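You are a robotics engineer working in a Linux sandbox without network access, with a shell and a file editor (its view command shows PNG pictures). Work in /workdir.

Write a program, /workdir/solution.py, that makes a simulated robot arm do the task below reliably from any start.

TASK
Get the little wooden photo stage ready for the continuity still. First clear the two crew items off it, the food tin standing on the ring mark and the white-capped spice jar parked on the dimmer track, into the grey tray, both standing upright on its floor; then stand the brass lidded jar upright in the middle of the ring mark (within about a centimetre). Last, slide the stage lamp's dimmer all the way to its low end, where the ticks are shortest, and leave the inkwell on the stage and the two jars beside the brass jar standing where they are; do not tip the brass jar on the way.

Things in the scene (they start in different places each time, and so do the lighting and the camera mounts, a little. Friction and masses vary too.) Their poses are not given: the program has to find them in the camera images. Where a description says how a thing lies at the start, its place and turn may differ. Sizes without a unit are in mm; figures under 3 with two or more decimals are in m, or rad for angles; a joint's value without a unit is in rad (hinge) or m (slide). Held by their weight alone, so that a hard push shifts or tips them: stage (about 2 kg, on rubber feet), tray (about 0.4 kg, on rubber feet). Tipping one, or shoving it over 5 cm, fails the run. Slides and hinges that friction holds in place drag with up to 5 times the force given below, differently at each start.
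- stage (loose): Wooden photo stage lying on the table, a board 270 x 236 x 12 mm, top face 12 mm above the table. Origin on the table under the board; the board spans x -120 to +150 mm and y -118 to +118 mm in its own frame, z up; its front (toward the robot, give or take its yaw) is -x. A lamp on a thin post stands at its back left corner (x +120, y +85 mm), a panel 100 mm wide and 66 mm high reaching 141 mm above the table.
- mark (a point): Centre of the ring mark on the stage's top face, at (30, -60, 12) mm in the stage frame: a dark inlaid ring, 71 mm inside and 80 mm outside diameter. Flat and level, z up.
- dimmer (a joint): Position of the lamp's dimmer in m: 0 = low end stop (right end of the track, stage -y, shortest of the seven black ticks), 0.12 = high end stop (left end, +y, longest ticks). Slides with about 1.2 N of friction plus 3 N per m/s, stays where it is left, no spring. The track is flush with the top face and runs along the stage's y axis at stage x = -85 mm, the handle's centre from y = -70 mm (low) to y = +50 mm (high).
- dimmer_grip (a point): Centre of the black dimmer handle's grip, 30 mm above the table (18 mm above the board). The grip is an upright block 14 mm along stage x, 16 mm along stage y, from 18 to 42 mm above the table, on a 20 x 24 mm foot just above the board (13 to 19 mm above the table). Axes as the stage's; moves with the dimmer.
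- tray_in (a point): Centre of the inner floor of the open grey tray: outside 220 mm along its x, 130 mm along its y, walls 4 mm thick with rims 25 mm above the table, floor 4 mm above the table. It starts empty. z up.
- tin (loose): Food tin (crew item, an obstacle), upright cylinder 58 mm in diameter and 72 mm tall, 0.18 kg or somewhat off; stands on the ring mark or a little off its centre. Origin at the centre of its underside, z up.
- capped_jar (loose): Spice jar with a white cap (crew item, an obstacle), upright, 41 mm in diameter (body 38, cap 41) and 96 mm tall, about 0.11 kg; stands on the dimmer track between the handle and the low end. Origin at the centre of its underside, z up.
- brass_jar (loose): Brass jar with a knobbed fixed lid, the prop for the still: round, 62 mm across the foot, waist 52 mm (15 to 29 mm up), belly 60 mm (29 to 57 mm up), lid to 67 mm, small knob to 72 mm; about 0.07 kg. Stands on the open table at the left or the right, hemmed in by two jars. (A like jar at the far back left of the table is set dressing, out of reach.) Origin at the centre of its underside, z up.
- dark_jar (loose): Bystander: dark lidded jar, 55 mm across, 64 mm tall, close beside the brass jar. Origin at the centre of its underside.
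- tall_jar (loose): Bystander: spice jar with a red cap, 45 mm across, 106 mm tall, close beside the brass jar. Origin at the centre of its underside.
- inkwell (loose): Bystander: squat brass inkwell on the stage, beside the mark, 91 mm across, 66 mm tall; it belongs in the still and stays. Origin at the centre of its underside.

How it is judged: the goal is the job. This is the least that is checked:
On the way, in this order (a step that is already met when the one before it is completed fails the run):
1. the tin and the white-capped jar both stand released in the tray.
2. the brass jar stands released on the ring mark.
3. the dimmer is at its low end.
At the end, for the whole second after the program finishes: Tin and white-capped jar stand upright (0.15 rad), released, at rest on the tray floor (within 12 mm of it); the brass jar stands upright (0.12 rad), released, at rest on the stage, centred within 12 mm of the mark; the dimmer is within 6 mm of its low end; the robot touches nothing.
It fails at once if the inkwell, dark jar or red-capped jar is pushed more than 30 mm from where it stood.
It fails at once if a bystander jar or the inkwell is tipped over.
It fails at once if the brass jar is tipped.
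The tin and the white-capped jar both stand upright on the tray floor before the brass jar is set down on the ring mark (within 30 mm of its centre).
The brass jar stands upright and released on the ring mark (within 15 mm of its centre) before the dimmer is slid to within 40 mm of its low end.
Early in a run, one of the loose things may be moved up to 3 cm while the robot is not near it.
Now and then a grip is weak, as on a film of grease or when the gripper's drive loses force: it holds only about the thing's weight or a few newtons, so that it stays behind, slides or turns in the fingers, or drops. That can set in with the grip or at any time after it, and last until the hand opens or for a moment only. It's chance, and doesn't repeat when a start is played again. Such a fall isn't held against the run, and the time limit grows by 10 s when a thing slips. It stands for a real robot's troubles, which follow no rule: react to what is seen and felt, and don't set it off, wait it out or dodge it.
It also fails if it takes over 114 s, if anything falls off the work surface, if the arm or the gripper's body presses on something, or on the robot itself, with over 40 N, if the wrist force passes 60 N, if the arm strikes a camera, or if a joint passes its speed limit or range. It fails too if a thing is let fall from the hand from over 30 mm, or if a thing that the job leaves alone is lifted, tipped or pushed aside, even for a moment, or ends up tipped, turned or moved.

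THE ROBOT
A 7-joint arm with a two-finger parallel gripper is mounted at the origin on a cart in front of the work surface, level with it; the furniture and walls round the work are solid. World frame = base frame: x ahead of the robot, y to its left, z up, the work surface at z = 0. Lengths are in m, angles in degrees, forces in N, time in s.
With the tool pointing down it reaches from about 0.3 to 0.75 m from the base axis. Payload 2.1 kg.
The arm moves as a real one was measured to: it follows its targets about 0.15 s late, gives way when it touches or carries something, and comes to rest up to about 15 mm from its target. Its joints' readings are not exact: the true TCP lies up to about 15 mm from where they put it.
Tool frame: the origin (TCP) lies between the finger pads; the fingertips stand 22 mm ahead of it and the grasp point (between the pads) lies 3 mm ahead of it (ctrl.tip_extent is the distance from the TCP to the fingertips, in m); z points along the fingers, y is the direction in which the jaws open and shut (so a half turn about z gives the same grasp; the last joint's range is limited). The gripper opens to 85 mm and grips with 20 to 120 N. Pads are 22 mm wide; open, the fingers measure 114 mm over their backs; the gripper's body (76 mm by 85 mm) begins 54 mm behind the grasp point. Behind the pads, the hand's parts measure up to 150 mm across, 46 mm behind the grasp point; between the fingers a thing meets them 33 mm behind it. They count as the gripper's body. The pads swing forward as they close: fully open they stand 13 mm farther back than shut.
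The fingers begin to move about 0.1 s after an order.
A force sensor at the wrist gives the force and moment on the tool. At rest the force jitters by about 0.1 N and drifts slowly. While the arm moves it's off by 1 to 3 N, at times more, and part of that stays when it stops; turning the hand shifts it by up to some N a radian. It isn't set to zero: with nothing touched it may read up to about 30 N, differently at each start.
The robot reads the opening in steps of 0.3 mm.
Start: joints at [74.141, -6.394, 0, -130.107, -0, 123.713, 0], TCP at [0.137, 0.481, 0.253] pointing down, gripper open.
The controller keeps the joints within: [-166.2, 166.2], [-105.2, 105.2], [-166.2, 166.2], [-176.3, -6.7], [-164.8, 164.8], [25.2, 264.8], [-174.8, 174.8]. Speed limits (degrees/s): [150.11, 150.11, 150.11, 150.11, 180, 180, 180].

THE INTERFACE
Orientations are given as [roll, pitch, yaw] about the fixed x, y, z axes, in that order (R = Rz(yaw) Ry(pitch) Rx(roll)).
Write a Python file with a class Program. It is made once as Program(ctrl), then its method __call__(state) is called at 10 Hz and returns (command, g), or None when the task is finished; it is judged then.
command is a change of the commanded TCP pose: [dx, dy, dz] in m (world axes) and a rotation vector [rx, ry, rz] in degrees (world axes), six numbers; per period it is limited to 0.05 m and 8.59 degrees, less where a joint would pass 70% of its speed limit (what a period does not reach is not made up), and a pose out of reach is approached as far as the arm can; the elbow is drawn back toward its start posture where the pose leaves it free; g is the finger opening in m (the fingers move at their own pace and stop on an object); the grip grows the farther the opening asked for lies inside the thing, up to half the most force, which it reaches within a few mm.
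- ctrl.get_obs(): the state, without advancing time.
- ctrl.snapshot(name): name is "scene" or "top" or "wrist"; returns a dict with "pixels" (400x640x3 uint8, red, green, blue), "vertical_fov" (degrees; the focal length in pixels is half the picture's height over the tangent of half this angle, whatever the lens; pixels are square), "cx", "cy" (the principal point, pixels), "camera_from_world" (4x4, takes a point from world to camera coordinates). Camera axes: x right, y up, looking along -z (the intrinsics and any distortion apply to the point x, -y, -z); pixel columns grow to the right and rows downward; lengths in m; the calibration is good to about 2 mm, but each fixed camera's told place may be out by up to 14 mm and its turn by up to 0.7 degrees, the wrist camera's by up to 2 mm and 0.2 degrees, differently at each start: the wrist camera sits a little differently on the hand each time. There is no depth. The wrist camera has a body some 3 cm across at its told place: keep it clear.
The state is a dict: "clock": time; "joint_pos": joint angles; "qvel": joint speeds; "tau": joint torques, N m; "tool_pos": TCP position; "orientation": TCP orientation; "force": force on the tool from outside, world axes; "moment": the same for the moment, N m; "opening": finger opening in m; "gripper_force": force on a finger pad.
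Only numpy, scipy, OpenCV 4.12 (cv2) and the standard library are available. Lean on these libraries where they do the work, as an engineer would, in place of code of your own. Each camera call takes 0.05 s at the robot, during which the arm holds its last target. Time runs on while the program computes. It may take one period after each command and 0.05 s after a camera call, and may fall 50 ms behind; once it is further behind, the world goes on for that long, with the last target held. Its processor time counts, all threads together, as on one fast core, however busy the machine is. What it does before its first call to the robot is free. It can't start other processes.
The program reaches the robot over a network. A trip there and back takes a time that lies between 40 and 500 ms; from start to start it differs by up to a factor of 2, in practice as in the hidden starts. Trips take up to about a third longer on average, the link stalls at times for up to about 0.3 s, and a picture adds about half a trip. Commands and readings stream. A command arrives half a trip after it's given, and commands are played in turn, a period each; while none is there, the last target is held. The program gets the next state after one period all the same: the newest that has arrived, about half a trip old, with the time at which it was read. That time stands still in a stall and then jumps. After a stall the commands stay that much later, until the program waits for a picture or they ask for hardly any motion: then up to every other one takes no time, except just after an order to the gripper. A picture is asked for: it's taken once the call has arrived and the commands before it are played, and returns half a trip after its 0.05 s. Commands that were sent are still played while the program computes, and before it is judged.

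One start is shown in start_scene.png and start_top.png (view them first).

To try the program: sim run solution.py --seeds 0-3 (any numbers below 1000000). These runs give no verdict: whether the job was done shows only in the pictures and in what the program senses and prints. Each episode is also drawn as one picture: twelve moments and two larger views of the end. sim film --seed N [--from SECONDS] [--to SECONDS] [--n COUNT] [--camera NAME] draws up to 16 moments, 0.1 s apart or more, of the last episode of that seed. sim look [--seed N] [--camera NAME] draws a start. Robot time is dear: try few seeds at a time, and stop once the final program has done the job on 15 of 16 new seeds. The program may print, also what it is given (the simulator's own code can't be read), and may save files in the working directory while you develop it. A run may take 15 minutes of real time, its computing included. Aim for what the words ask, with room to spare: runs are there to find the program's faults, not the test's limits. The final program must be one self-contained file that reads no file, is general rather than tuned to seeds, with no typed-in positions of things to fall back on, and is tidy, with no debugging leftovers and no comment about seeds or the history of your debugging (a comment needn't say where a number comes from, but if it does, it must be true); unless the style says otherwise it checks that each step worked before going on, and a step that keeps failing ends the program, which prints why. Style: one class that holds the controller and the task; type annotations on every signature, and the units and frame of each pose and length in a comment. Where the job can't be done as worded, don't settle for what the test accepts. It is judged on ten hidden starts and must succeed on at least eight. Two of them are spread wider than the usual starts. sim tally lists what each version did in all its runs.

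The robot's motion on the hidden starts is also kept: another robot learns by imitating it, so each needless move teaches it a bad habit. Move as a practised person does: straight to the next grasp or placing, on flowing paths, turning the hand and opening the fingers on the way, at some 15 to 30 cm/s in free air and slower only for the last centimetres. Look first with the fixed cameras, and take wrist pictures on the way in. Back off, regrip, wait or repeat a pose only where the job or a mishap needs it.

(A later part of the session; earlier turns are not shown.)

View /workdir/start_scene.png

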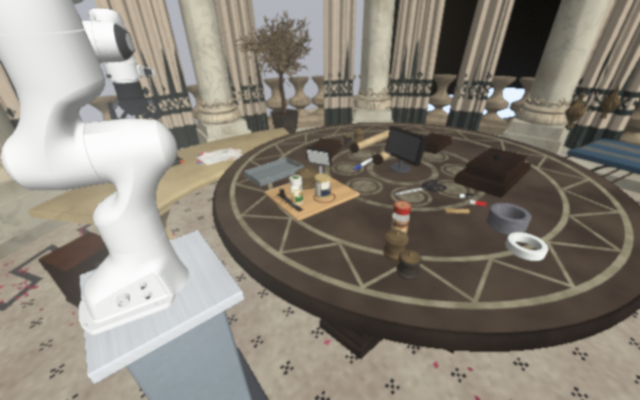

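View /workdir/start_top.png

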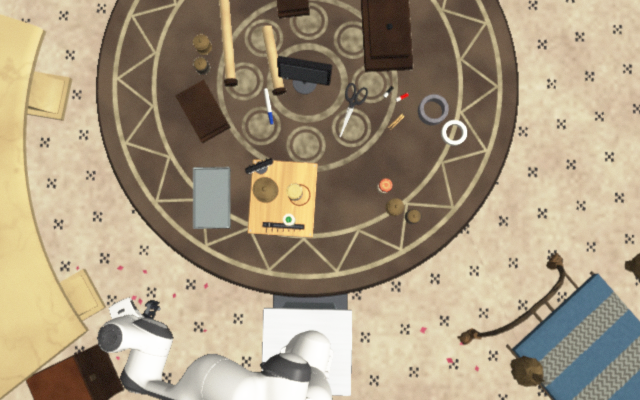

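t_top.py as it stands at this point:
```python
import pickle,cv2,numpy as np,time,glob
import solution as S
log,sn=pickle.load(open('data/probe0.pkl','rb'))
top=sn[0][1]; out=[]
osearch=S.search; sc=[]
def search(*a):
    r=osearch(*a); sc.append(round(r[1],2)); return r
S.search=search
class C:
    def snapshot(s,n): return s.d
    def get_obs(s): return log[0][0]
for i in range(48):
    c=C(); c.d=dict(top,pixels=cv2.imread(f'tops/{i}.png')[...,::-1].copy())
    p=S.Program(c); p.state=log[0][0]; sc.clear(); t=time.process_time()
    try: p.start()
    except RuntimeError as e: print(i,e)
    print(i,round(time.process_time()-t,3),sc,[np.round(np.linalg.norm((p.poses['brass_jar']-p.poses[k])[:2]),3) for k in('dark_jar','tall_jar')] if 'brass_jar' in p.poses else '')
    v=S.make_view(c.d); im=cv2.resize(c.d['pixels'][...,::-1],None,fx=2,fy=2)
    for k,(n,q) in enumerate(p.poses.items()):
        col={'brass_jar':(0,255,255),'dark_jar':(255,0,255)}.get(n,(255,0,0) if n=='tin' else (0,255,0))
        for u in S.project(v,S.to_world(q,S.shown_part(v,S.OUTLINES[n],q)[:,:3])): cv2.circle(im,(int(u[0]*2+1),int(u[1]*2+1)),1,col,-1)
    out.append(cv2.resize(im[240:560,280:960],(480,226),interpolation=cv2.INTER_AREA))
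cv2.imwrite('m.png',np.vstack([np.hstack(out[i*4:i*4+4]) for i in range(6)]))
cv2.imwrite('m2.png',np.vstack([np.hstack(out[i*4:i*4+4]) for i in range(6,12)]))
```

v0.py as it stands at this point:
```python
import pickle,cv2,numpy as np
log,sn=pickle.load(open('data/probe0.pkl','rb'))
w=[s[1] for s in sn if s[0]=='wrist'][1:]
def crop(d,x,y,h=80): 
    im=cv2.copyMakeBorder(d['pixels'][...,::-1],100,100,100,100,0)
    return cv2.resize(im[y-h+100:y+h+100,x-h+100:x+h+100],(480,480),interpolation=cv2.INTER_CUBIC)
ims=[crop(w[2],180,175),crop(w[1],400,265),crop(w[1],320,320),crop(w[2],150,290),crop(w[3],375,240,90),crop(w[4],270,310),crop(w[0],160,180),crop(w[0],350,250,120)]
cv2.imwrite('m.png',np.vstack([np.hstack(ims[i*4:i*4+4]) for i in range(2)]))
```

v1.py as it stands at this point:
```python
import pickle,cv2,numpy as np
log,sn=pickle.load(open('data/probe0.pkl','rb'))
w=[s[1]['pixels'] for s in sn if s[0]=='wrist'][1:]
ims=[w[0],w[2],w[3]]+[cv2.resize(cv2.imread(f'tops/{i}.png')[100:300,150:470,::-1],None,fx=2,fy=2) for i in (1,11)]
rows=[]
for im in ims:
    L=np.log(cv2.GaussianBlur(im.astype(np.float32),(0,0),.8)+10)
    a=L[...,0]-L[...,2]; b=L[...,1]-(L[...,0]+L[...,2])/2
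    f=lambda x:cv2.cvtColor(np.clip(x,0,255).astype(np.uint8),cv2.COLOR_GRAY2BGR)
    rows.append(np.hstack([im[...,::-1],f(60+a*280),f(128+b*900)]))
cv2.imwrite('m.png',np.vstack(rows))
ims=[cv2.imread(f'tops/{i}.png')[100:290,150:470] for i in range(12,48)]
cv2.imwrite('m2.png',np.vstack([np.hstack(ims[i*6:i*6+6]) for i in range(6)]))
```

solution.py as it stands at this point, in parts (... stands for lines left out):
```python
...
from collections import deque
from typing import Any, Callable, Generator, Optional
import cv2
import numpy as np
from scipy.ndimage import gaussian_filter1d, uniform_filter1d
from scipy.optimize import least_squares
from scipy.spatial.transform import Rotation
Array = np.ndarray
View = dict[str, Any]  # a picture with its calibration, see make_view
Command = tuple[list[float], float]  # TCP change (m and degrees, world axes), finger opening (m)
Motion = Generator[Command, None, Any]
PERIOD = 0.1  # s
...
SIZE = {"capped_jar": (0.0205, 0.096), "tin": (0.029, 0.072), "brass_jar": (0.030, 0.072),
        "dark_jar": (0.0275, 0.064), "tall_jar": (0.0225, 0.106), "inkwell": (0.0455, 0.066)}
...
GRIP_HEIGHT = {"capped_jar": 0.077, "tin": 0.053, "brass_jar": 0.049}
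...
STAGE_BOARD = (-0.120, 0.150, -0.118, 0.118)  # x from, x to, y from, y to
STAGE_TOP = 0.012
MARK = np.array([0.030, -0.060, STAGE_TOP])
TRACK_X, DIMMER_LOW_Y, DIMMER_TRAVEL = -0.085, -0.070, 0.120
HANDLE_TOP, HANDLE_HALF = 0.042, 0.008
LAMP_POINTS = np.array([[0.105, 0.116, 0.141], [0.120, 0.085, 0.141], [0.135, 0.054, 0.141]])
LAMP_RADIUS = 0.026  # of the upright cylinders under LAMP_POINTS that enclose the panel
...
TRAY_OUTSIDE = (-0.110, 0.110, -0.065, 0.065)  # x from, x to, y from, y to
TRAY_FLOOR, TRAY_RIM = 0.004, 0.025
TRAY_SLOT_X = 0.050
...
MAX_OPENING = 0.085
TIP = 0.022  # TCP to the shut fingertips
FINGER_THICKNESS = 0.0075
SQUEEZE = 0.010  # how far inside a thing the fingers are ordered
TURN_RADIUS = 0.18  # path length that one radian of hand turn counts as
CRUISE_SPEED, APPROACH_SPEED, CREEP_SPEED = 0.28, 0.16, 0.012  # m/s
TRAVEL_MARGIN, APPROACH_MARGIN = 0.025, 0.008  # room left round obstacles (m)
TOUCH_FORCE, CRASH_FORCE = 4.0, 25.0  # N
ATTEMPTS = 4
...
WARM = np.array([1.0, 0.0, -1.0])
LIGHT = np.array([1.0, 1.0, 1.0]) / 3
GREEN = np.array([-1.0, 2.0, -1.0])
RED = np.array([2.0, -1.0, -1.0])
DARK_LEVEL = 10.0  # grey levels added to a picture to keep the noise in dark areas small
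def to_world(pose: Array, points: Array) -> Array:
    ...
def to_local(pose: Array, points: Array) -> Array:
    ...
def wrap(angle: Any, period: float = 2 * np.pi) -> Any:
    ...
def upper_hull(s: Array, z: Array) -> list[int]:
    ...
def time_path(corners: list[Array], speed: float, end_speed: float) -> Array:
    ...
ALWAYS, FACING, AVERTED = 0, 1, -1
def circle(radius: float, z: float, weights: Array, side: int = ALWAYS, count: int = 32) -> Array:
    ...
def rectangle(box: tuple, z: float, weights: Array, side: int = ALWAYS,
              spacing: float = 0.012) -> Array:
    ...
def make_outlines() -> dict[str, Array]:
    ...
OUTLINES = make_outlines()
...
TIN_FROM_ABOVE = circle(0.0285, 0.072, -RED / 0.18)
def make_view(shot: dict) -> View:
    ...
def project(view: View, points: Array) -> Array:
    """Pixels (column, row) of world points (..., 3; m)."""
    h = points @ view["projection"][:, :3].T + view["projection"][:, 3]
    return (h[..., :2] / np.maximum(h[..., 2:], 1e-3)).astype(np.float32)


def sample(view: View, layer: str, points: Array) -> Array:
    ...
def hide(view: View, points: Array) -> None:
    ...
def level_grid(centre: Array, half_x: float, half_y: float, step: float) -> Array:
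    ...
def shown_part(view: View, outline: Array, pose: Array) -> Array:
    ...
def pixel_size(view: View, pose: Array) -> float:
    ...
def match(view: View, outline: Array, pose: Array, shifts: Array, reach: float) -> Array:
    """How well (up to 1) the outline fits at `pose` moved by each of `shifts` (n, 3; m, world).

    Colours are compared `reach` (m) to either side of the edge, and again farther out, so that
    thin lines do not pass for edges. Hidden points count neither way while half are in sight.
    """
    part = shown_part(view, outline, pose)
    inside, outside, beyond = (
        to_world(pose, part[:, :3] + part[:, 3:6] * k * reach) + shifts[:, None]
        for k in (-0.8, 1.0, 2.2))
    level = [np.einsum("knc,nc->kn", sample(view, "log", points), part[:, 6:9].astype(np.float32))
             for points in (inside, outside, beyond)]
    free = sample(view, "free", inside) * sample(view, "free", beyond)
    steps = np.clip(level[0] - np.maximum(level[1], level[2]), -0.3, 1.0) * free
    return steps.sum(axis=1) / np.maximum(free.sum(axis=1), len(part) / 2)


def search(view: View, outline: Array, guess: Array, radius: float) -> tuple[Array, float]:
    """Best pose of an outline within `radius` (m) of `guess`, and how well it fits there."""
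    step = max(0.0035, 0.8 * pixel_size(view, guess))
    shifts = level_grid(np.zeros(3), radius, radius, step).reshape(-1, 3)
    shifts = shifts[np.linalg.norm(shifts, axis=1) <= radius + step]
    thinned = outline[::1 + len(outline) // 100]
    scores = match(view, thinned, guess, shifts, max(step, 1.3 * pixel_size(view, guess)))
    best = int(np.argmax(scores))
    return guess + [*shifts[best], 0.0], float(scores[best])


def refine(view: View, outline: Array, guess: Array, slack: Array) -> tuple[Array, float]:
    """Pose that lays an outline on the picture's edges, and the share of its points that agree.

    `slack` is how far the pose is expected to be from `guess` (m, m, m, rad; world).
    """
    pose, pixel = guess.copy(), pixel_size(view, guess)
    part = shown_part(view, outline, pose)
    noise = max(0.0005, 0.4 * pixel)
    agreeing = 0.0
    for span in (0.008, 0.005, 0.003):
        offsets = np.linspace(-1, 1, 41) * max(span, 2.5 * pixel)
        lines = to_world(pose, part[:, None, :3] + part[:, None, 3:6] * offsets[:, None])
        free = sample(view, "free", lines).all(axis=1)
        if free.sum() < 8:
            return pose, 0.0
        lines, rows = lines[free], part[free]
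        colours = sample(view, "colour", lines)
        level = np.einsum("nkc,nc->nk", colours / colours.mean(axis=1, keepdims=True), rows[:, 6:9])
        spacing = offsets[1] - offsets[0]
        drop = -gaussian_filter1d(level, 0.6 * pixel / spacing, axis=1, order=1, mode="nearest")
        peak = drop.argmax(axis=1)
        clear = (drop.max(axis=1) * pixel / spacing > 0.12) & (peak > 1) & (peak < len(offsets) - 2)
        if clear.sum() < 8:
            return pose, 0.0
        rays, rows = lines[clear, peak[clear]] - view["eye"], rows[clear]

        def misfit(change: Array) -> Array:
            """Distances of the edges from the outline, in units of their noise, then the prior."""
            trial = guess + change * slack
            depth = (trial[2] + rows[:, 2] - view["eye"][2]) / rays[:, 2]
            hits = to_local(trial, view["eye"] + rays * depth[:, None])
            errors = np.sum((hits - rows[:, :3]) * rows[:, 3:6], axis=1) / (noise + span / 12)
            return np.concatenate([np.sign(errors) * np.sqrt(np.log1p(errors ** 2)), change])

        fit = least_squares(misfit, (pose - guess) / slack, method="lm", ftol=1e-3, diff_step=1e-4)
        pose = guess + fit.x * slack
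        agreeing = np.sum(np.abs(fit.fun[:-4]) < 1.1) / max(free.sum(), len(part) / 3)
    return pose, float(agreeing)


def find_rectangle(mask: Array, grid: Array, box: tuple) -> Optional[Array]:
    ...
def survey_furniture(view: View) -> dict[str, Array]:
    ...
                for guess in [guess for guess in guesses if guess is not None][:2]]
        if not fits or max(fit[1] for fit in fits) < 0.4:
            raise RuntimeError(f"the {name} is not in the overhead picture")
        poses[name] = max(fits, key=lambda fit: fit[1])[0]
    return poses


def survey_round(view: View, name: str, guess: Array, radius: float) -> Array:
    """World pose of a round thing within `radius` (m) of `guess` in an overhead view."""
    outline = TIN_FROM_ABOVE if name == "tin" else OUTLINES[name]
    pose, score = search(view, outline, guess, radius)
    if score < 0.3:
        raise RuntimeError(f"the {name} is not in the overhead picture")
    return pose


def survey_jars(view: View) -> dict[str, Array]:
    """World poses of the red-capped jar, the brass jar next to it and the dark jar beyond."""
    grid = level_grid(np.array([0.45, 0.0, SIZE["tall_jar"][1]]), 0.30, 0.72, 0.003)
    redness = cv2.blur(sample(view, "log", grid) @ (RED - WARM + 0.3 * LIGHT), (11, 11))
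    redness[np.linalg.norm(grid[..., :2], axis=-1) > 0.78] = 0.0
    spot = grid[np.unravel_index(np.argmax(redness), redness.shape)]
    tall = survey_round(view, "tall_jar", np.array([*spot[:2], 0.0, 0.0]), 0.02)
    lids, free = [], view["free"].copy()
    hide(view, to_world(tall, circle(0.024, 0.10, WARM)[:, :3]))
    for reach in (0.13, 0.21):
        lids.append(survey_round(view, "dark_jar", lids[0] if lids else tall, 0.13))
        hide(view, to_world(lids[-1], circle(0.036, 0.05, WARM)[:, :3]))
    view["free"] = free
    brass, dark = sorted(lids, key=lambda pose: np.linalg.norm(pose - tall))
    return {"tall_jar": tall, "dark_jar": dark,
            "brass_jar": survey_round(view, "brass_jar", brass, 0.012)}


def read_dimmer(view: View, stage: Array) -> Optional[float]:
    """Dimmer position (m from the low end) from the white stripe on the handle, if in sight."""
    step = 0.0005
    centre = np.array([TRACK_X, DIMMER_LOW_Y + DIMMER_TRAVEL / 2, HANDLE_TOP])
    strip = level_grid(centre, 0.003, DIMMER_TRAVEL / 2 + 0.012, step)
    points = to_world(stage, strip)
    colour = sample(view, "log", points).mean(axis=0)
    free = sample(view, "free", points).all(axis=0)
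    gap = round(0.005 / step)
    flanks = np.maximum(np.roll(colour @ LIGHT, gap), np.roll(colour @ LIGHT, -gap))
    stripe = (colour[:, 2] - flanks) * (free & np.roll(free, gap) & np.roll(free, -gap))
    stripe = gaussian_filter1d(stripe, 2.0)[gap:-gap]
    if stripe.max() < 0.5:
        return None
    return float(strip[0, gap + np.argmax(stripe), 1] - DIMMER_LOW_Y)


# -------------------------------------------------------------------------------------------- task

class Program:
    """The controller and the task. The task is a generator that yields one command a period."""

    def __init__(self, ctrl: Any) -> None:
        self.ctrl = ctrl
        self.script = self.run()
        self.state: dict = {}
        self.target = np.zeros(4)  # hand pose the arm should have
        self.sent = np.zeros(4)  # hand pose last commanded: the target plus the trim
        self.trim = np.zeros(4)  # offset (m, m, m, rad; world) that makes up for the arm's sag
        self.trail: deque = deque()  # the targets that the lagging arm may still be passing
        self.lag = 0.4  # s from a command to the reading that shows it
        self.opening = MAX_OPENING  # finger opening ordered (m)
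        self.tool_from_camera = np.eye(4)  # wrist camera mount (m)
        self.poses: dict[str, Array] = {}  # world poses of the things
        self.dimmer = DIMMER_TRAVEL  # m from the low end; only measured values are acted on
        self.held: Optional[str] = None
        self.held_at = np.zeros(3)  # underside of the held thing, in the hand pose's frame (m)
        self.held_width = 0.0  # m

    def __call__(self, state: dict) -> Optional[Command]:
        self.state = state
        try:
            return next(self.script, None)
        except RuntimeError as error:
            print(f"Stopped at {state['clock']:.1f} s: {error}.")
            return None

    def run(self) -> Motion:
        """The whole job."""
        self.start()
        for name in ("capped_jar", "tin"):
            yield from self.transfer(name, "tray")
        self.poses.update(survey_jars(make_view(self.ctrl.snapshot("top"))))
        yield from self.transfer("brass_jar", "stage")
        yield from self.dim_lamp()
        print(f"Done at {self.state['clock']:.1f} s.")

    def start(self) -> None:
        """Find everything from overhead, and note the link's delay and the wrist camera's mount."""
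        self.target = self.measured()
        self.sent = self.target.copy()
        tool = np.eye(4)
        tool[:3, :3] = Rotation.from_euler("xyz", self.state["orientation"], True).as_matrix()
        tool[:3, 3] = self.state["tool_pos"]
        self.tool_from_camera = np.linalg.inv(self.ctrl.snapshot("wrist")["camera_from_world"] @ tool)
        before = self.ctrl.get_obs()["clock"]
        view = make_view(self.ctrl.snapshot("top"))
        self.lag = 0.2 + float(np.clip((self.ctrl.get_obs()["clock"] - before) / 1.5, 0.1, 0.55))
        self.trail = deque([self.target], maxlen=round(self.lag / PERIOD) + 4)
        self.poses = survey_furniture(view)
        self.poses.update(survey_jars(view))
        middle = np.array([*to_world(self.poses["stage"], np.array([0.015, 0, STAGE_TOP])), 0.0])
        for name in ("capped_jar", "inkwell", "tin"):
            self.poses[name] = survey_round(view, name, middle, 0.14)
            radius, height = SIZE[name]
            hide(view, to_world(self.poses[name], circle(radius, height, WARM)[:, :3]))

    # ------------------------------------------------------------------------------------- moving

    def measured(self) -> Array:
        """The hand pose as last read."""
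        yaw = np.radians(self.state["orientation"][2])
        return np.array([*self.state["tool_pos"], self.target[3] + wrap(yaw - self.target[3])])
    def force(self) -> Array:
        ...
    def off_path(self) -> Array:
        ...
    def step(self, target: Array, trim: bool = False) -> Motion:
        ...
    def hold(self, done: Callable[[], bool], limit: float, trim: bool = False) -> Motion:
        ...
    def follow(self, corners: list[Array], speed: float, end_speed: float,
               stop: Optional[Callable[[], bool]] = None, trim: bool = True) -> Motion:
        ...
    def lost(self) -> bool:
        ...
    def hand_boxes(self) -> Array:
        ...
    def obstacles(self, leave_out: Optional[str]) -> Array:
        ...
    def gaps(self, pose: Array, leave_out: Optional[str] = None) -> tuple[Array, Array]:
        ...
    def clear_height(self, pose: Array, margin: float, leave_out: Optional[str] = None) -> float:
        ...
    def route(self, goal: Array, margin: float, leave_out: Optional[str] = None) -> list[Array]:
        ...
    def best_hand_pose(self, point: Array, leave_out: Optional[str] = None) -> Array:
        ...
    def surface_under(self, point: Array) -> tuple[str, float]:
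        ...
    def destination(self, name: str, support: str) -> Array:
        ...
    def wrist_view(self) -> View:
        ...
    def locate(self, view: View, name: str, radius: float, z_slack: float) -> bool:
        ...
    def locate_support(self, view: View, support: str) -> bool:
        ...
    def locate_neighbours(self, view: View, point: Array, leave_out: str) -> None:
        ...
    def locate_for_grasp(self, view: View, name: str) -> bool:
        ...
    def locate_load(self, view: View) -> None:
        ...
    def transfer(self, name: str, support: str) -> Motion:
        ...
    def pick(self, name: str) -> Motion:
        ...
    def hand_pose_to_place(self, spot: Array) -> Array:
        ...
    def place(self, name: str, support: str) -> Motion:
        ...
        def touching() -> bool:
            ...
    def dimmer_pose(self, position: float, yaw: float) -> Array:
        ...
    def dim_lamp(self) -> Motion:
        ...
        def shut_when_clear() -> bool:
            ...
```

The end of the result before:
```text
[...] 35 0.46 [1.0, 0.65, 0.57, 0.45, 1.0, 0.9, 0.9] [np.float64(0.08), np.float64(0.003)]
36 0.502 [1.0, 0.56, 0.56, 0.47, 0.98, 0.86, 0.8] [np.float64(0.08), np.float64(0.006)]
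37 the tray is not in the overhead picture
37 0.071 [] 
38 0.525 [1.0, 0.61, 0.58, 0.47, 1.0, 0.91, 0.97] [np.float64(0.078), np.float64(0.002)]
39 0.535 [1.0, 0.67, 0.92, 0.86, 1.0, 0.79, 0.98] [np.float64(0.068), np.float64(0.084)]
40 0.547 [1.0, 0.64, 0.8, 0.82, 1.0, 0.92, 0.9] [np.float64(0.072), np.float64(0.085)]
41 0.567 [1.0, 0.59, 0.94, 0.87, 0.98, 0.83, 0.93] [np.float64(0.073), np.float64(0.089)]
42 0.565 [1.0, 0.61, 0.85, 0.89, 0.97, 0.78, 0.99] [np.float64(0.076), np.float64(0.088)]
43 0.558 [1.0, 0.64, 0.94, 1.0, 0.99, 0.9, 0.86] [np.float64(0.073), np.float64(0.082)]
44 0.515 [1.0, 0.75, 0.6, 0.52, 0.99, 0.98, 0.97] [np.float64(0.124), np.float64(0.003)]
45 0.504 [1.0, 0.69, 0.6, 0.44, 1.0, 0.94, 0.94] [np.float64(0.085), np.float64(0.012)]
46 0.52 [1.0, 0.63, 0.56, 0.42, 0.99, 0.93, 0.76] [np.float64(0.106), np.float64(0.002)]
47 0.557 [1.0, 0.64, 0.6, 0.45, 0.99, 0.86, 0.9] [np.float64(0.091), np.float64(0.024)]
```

```bash
cd /workdir; cat > t1.py <<'E'
import pickle,cv2,numpy as np,time,glob,cProfile
import solution as S
log,sn=pickle.load(open('data/probe0.pkl','rb'))
top=sn[0][1];o=[]
for i in (37,17,36,20):
    im=cv2.imread(f'tops/{i}.png'); view=S.make_view(dict(top,pixels=im[...,::-1].copy()))
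    grid = S.level_grid(np.array([0.57, 0.0, .012]), 0.38, 0.72, 0.003)
    L=cv2.GaussianBlur(S.sample(view, "log", grid), (0, 0), 1.0);w=L@S.WARM;w-=np.median(w[np.linalg.norm(grid[..., :2] - [0.6, 0.0], axis=-1) < 0.35])
    o.append(np.hstack([np.clip(np.exp(L)-10,0,255)[...,::-1],np.repeat(np.clip(128+w*500,0,255)[...,None],3,2),np.repeat((w<-.09)[...,None]*255,3,2)]))
cv2.imwrite('m.png',np.vstack(o).astype(np.uint8))
class C:
    def snapshot(s,n): return top
    def get_obs(s): return log[0][0]
p=S.Program(C()); p.state=log[0][0]
cProfile.run('p.start()',sort='tottime')
E
OMP_NUM_THREADS=1 python3 t1.py | head -24
```

View /workdir/m.png

```text
         18661 function calls (18576 primitive calls) in 0.477 seconds

   Ordered by: internal time

   ncalls  tottime  percall  cumtime  percall filename:lineno(function)
       61    0.245    0.004    0.258    0.004 solution.py:179(project)
       28    0.060    0.002    0.060    0.002 solution.py:221(<genexpr>)
       55    0.030    0.001    0.030    0.001 {remap}
       30    0.025    0.001    0.025    0.001 {built-in method numpy._core._multiarray_umath.c_einsum}
      371    0.015    0.000    0.015    0.000 {method 'astype' of 'numpy.ndarray' objects}
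      535    0.011    0.000    0.011    0.000 {method 'reduce' of 'numpy.ufunc' objects}
       55    0.006    0.000    0.295    0.005 solution.py:185(sample)
        7    0.006    0.001    0.382    0.055 solution.py:231(search)
        1    0.005    0.005    0.073    0.073 solution.py:299(survey_furniture)
      145    0.005    0.000    0.010    0.000 solution.py:268(misfit)
        7    0.005    0.001    0.373    0.053 solution.py:214(match)
      389    0.005    0.000    0.011    0.000 _linalg.py:2623(norm)
        9    0.004    0.000    0.009    0.001 solution.py:196(level_grid)
      197    0.003    0.000    0.004    0.000 solution.py:66(to_world)
        3    0.003    0.001    0.042    0.014 solution.py:242(refine)
        2    0.002    0.001    0.002    0.001 {GaussianBlur}
        9    0.002    0.000    0.002    0.000 shape_base.py:380(stack)
        6    0.002    0.000    0.010    0.002 solution.py:282(find_rectangle)
      726    0.001    0.000    0.001    0.000 {built-in method numpy.array}
Traceback (most recent call last):
  File "/workdir/t1.py", line 15, in <module>
    cProfile.run('p.start()',sort='tottime')
    ~~~~~~~~~~~~^^^^^^^^^^^^^^^^^^^^^^^^^^^^
BrokenPipeError: [Errno 32] Broken pipe
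```

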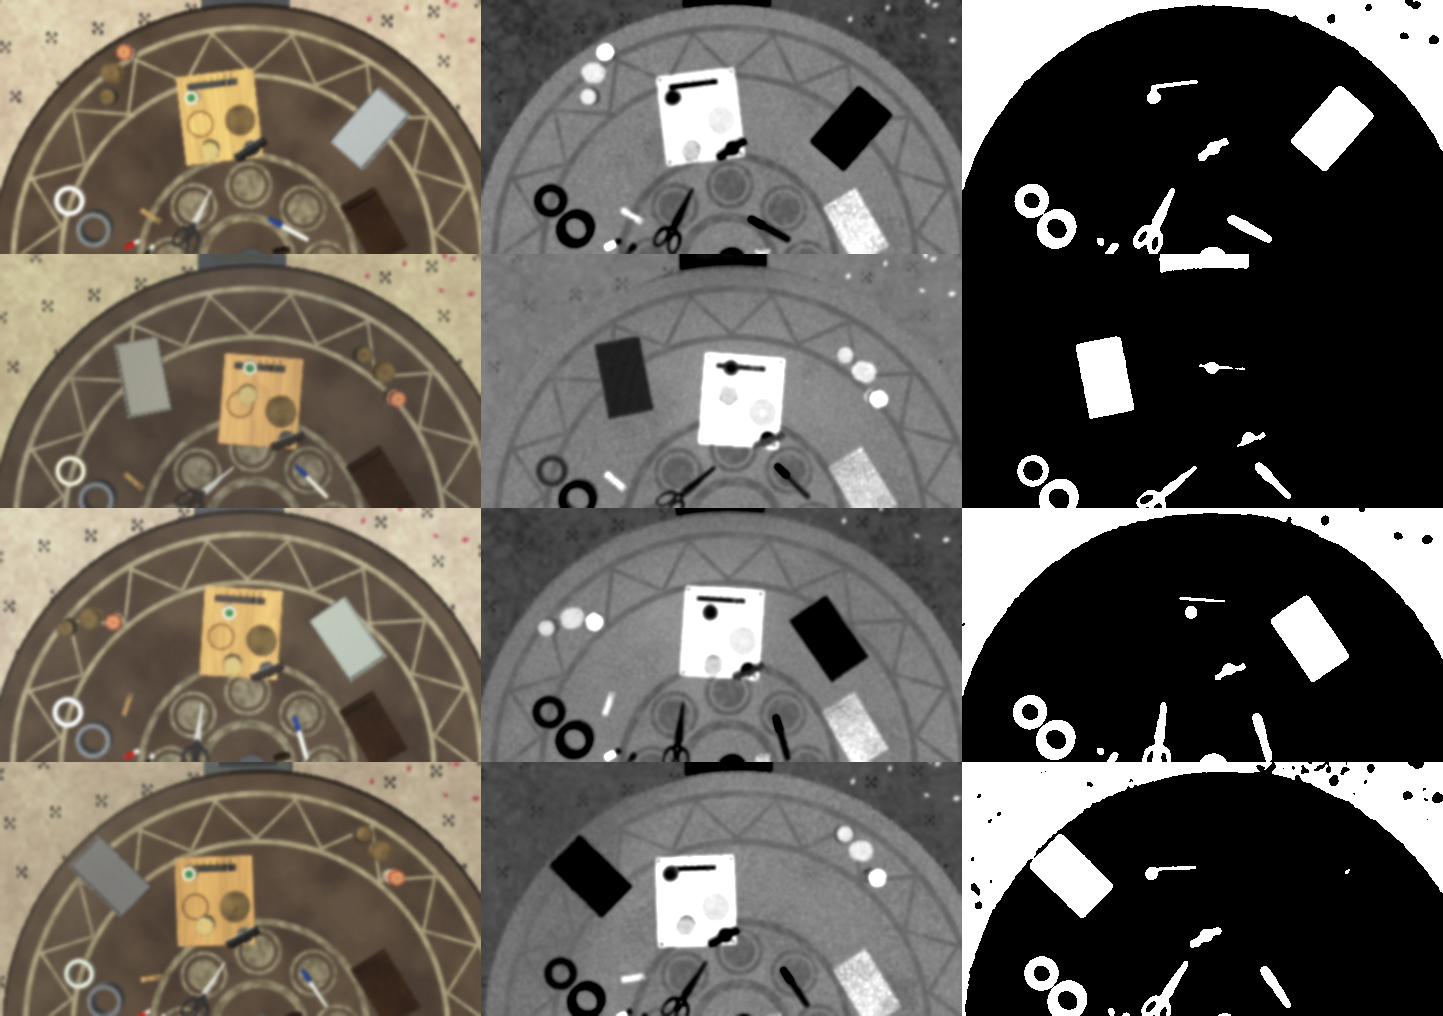

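```bash
cd /workdir; python3 - <<'E'
import re
s=open('solution.py').read()
def rep(a,b,cnt=1):
    global s
    assert a in s,a
    s=s.replace(a,b)
rep('''    h = points @ view["projection"][:, :3].T + view["projection"][:, 3]
    return (h[..., :2] / np.maximum(h[..., 2:], 1e-3)).astype(np.float32)
''','''    pixels = cv2.perspectiveTransform(np.asarray(points, np.float32).reshape(-1, 1, 3),
                                      view["projection"])
    return pixels.reshape(*points.shape[:-1], 2)
''')
rep('''        to_world(pose, part[:, :3] + part[:, 3:6] * k * reach) + shifts[:, None]
        for k in (-0.8, 1.0, 2.2))''','''        (to_world(pose, part[:, :3] + part[:, 3:6] * k * reach).astype(np.float32).ravel()
         + np.tile(shifts.astype(np.float32), len(part))).reshape(len(shifts), -1, 3)
        for k in (-0.8, 1.0, 2.2))''')
rep('''def search(view: View, outline: Array, guess: Array, radius: float) -> tuple[Array, float]:
    """Best pose of an outline within `radius` (m) of `guess`, and how well it fits there."""
''','''def search(view: View, outline: Array, guess: Array, radius: float,
           taken: Sequence[Array] = ()) -> tuple[Array, float]:
    """Best pose of an outline within `radius` (m) of `guess`, and how well it fits there.

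    Places too near the poses in `taken` (world) for another round thing are passed over.
    """
''')
rep('''    thinned = outline''','''    for other in taken:
        shifts = shifts[np.linalg.norm(shifts[:, :2] + guess[:2] - other[:2], axis=1) > 0.04]
    thinned = outline''')
rep("Optional\n","Optional, Sequence\n")
rep('''guess: Array, radius: float) -> Array:
    """World pose of a round''','''guess: Array, radius: float,
                 taken: Sequence[Array] = ()) -> Array:
    """World pose of a round''')
rep("pose, score = search(view, outline, guess, radius)","pose, score = search(view, outline, guess, radius, taken)")
a=s.index("    lids, free = []"); b=s.index("    return {\"tall_jar\": tall")
s=s[:a]+'''    first = survey_round(view, "dark_jar", tall, 0.13, [tall])
    second = survey_round(view, "dark_jar", first, 0.12, [tall, first])
    brass, dark = sorted((first, second), key=lambda pose: np.linalg.norm(pose - tall))
'''+s[b:]
a=s.index('        for name in ("capped_jar", "inkwell", "tin"):'); b=s.index("    # ------------------------------------------------------------------------------------- moving")
s=s[:a]+'''        taken: list[Array] = []
        for name in ("capped_jar", "inkwell", "tin"):
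            self.poses[name] = survey_round(view, name, middle, 0.15, taken)
            taken.append(self.poses[name])

'''+s[b:]
rep('''            return np.concatenate([np.sign(errors) * np.sqrt(np.log1p(errors ** 2)), change])''','''            return np.concatenate([errors, change])''')
rep('''method="lm", ftol=1e-3, diff_step=1e-4)''','''loss="cauchy", ftol=1e-2)''')
rep("< 1.1) /","< 1.5) /")
open('solution.py','w').write(s)
E
OMP_NUM_THREADS=1 python3 t_top.py | sed 's/np.float64//g'
```

View /workdir/m.png

View /workdir/m2.png

```text
0 0.281 [1.0, 0.61, 0.92, 0.95, 1.0, 0.78, 0.89] [(0.073), (0.082)]
1 0.275 [1.0, 0.59, 1.0, 1.0, 1.0, 0.85, 0.89] [(0.079), (0.081)]
2 0.268 [1.0, 0.59, 0.91, 1.0, 0.98, 0.83, 0.87] [(0.078), (0.08)]
3 0.27 [1.0, 0.62, 0.88, 0.94, 1.0, 0.93, 0.67] [(0.075), (0.083)]
4 0.273 [1.0, 0.6, 0.98, 0.99, 1.0, 0.92, 0.95] [(0.076), (0.076)]
5 0.284 [1.0, 0.62, 0.93, 0.74, 1.0, 0.8, 0.75] [(0.079), (0.08)]
6 0.289 [1.0, 0.57, 0.9, 0.86, 1.0, 0.77, 0.96] [(0.076), (0.087)]
7 0.273 [1.0, 0.63, 0.98, 0.93, 1.0, 0.9, 0.99] [(0.074), (0.081)]
8 0.278 [1.0, 0.62, 0.94, 0.93, 1.0, 0.82, 0.76] [(0.073), (0.081)]
9 0.277 [1.0, 0.64, 0.94, 0.95, 1.0, 0.91, 1.0] [(0.071), (0.08)]
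10 0.279 [1.0, 0.62, 0.92, 0.93, 0.99, 0.87, 0.95] [(0.071), (0.077)]
11 0.286 [1.0, 0.64, 0.94, 0.97, 1.0, 0.98, 0.88] [(0.077), (0.083)]
12 0.276 [1.0, 0.62, 0.81, 0.92, 1.0, 0.72, 0.99] [(0.075), (0.079)]
13 0.282 [1.0, 0.57, 0.47, 0.49, 0.98, 0.92, 0.97] [(0.075), (0.105)]
14 0.285 [1.0, 0.6, 0.98, 0.99, 1.0, 0.89, 0.87] [(0.076), (0.084)]
15 0.281 [1.0, 0.58, 0.86, 0.84, 1.0, 0.95, 0.91] [(0.08), (0.083)]
16 0.283 [1.0, 0.59, 0.91, 0.98, 1.0, 0.87, 0.99] [(0.075), (0.082)]
17 0.286 [1.0, 0.6, 0.96, 0.69, 1.0, 0.89, 0.92] [(0.076), (0.079)]
18 0.287 [1.0, 0.63, 0.92, 0.77, 0.99, 0.88, 0.98] [(0.074), (0.083)]
19 0.286 [1.0, 0.58, 0.89, 0.9, 1.0, 0.77, 1.0] [(0.073), (0.085)]
20 0.305 [1.0, 0.58, 0.87, 0.92, 1.0, 0.89, 0.98] [(0.074), (0.078)]
21 0.287 [1.0, 0.62, 0.83, 0.83, 1.0, 0.71, 0.96] [(0.072), (0.087)]
22 0.278 [1.0, 0.58, 0.94, 0.99, 1.0, 0.89, 0.71] [(0.071), (0.082)]
23 0.284 [1.0, 0.58, 0.94, 0.97, 1.0, 0.71, 0.94] [(0.072), (0.08)]
24 0.286 [1.0, 0.58, 0.84, 0.89, 0.99, 0.78, 0.81] [(0.07), (0.081)]
25 0.287 [1.0, 0.6, 0.84, 0.89, 1.0, 0.92, 0.98] [(0.074), (0.076)]
26 0.293 [1.0, 0.65, 0.93, 0.89, 1.0, 0.85, 0.86] [(0.071), (0.079)]
27 0.277 [1.0, 0.59, 0.94, 0.93, 1.0, 0.76, 0.95] [(0.074), (0.084)]
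28 0.284 [1.0, 0.64, 0.99, 0.93, 1.0, 0.74, 0.95] [(0.071), (0.082)]
29 0.273 [1.0, 0.58, 0.98, 0.97, 1.0, 0.93, 0.92] [(0.074), (0.082)]
30 0.269 [1.0, 0.57, 0.88, 0.84, 1.0, 0.88, 1.0] [(0.067), (0.083)]
31 0.278 [1.0, 0.53, 0.86, 0.88, 1.0, 0.82, 0.94] [(0.067), (0.081)]
32 0.299 [1.0, 0.62, 0.94, 0.85, 0.98, 0.86, 0.94] [(0.075), (0.079)]
33 0.272 [1.0, 0.69, 0.94, 0.84, 1.0, 0.75, 0.98] [(0.073), (0.086)]
34 0.224 [1.0, 0.53, 0.85, 0.9, 1.0, 0.82, 0.64] [(0.074), (0.084)]
35 0.291 [1.0, 0.56, 0.85, 0.92, 1.0, 0.9, 0.9] [(0.073), (0.083)]
36 0.307 [1.0, 0.55, 0.9, 0.82, 1.0, 0.85, 0.81] [(0.075), (0.083)]
37 the tray is not in the overhead picture
37 0.088 [] 
38 0.306 [1.0, 0.58, 0.89, 0.97, 1.0, 0.94, 0.98] [(0.077), (0.081)]
39 0.31 [1.0, 0.67, 0.96, 0.86, 1.0, 0.8, 0.98] [(0.067), (0.084)]
40 0.285 [1.0, 0.64, 0.82, 0.82, 1.0, 0.93, 0.91] [(0.073), (0.085)]
41 0.31 [1.0, 0.59, 0.95, 0.87, 0.99, 0.82, 0.9] [(0.074), (0.089)]
42 0.307 [1.0, 0.61, 0.82, 0.89, 0.97, 0.79, 0.97] [(0.077), (0.088)]
43 0.312 [1.0, 0.64, 0.94, 1.0, 0.99, 0.93, 0.87] [(0.073), (0.082)]
44 0.312 [1.0, 0.75, 0.52, 0.6, 1.0, 0.98, 0.97] [(0.072), (0.122)]
45 0.3 [1.0, 0.6, 0.85, 0.86, 1.0, 0.93, 0.95] [(0.073), (0.077)]
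46 0.303 [1.0, 0.57, 0.97, 0.85, 1.0, 0.94, 0.76] [(0.072), (0.089)]
47 0.301 [1.0, 0.6, 0.96, 0.93, 1.0, 0.86, 0.92] [(0.079), (0.083)]
```

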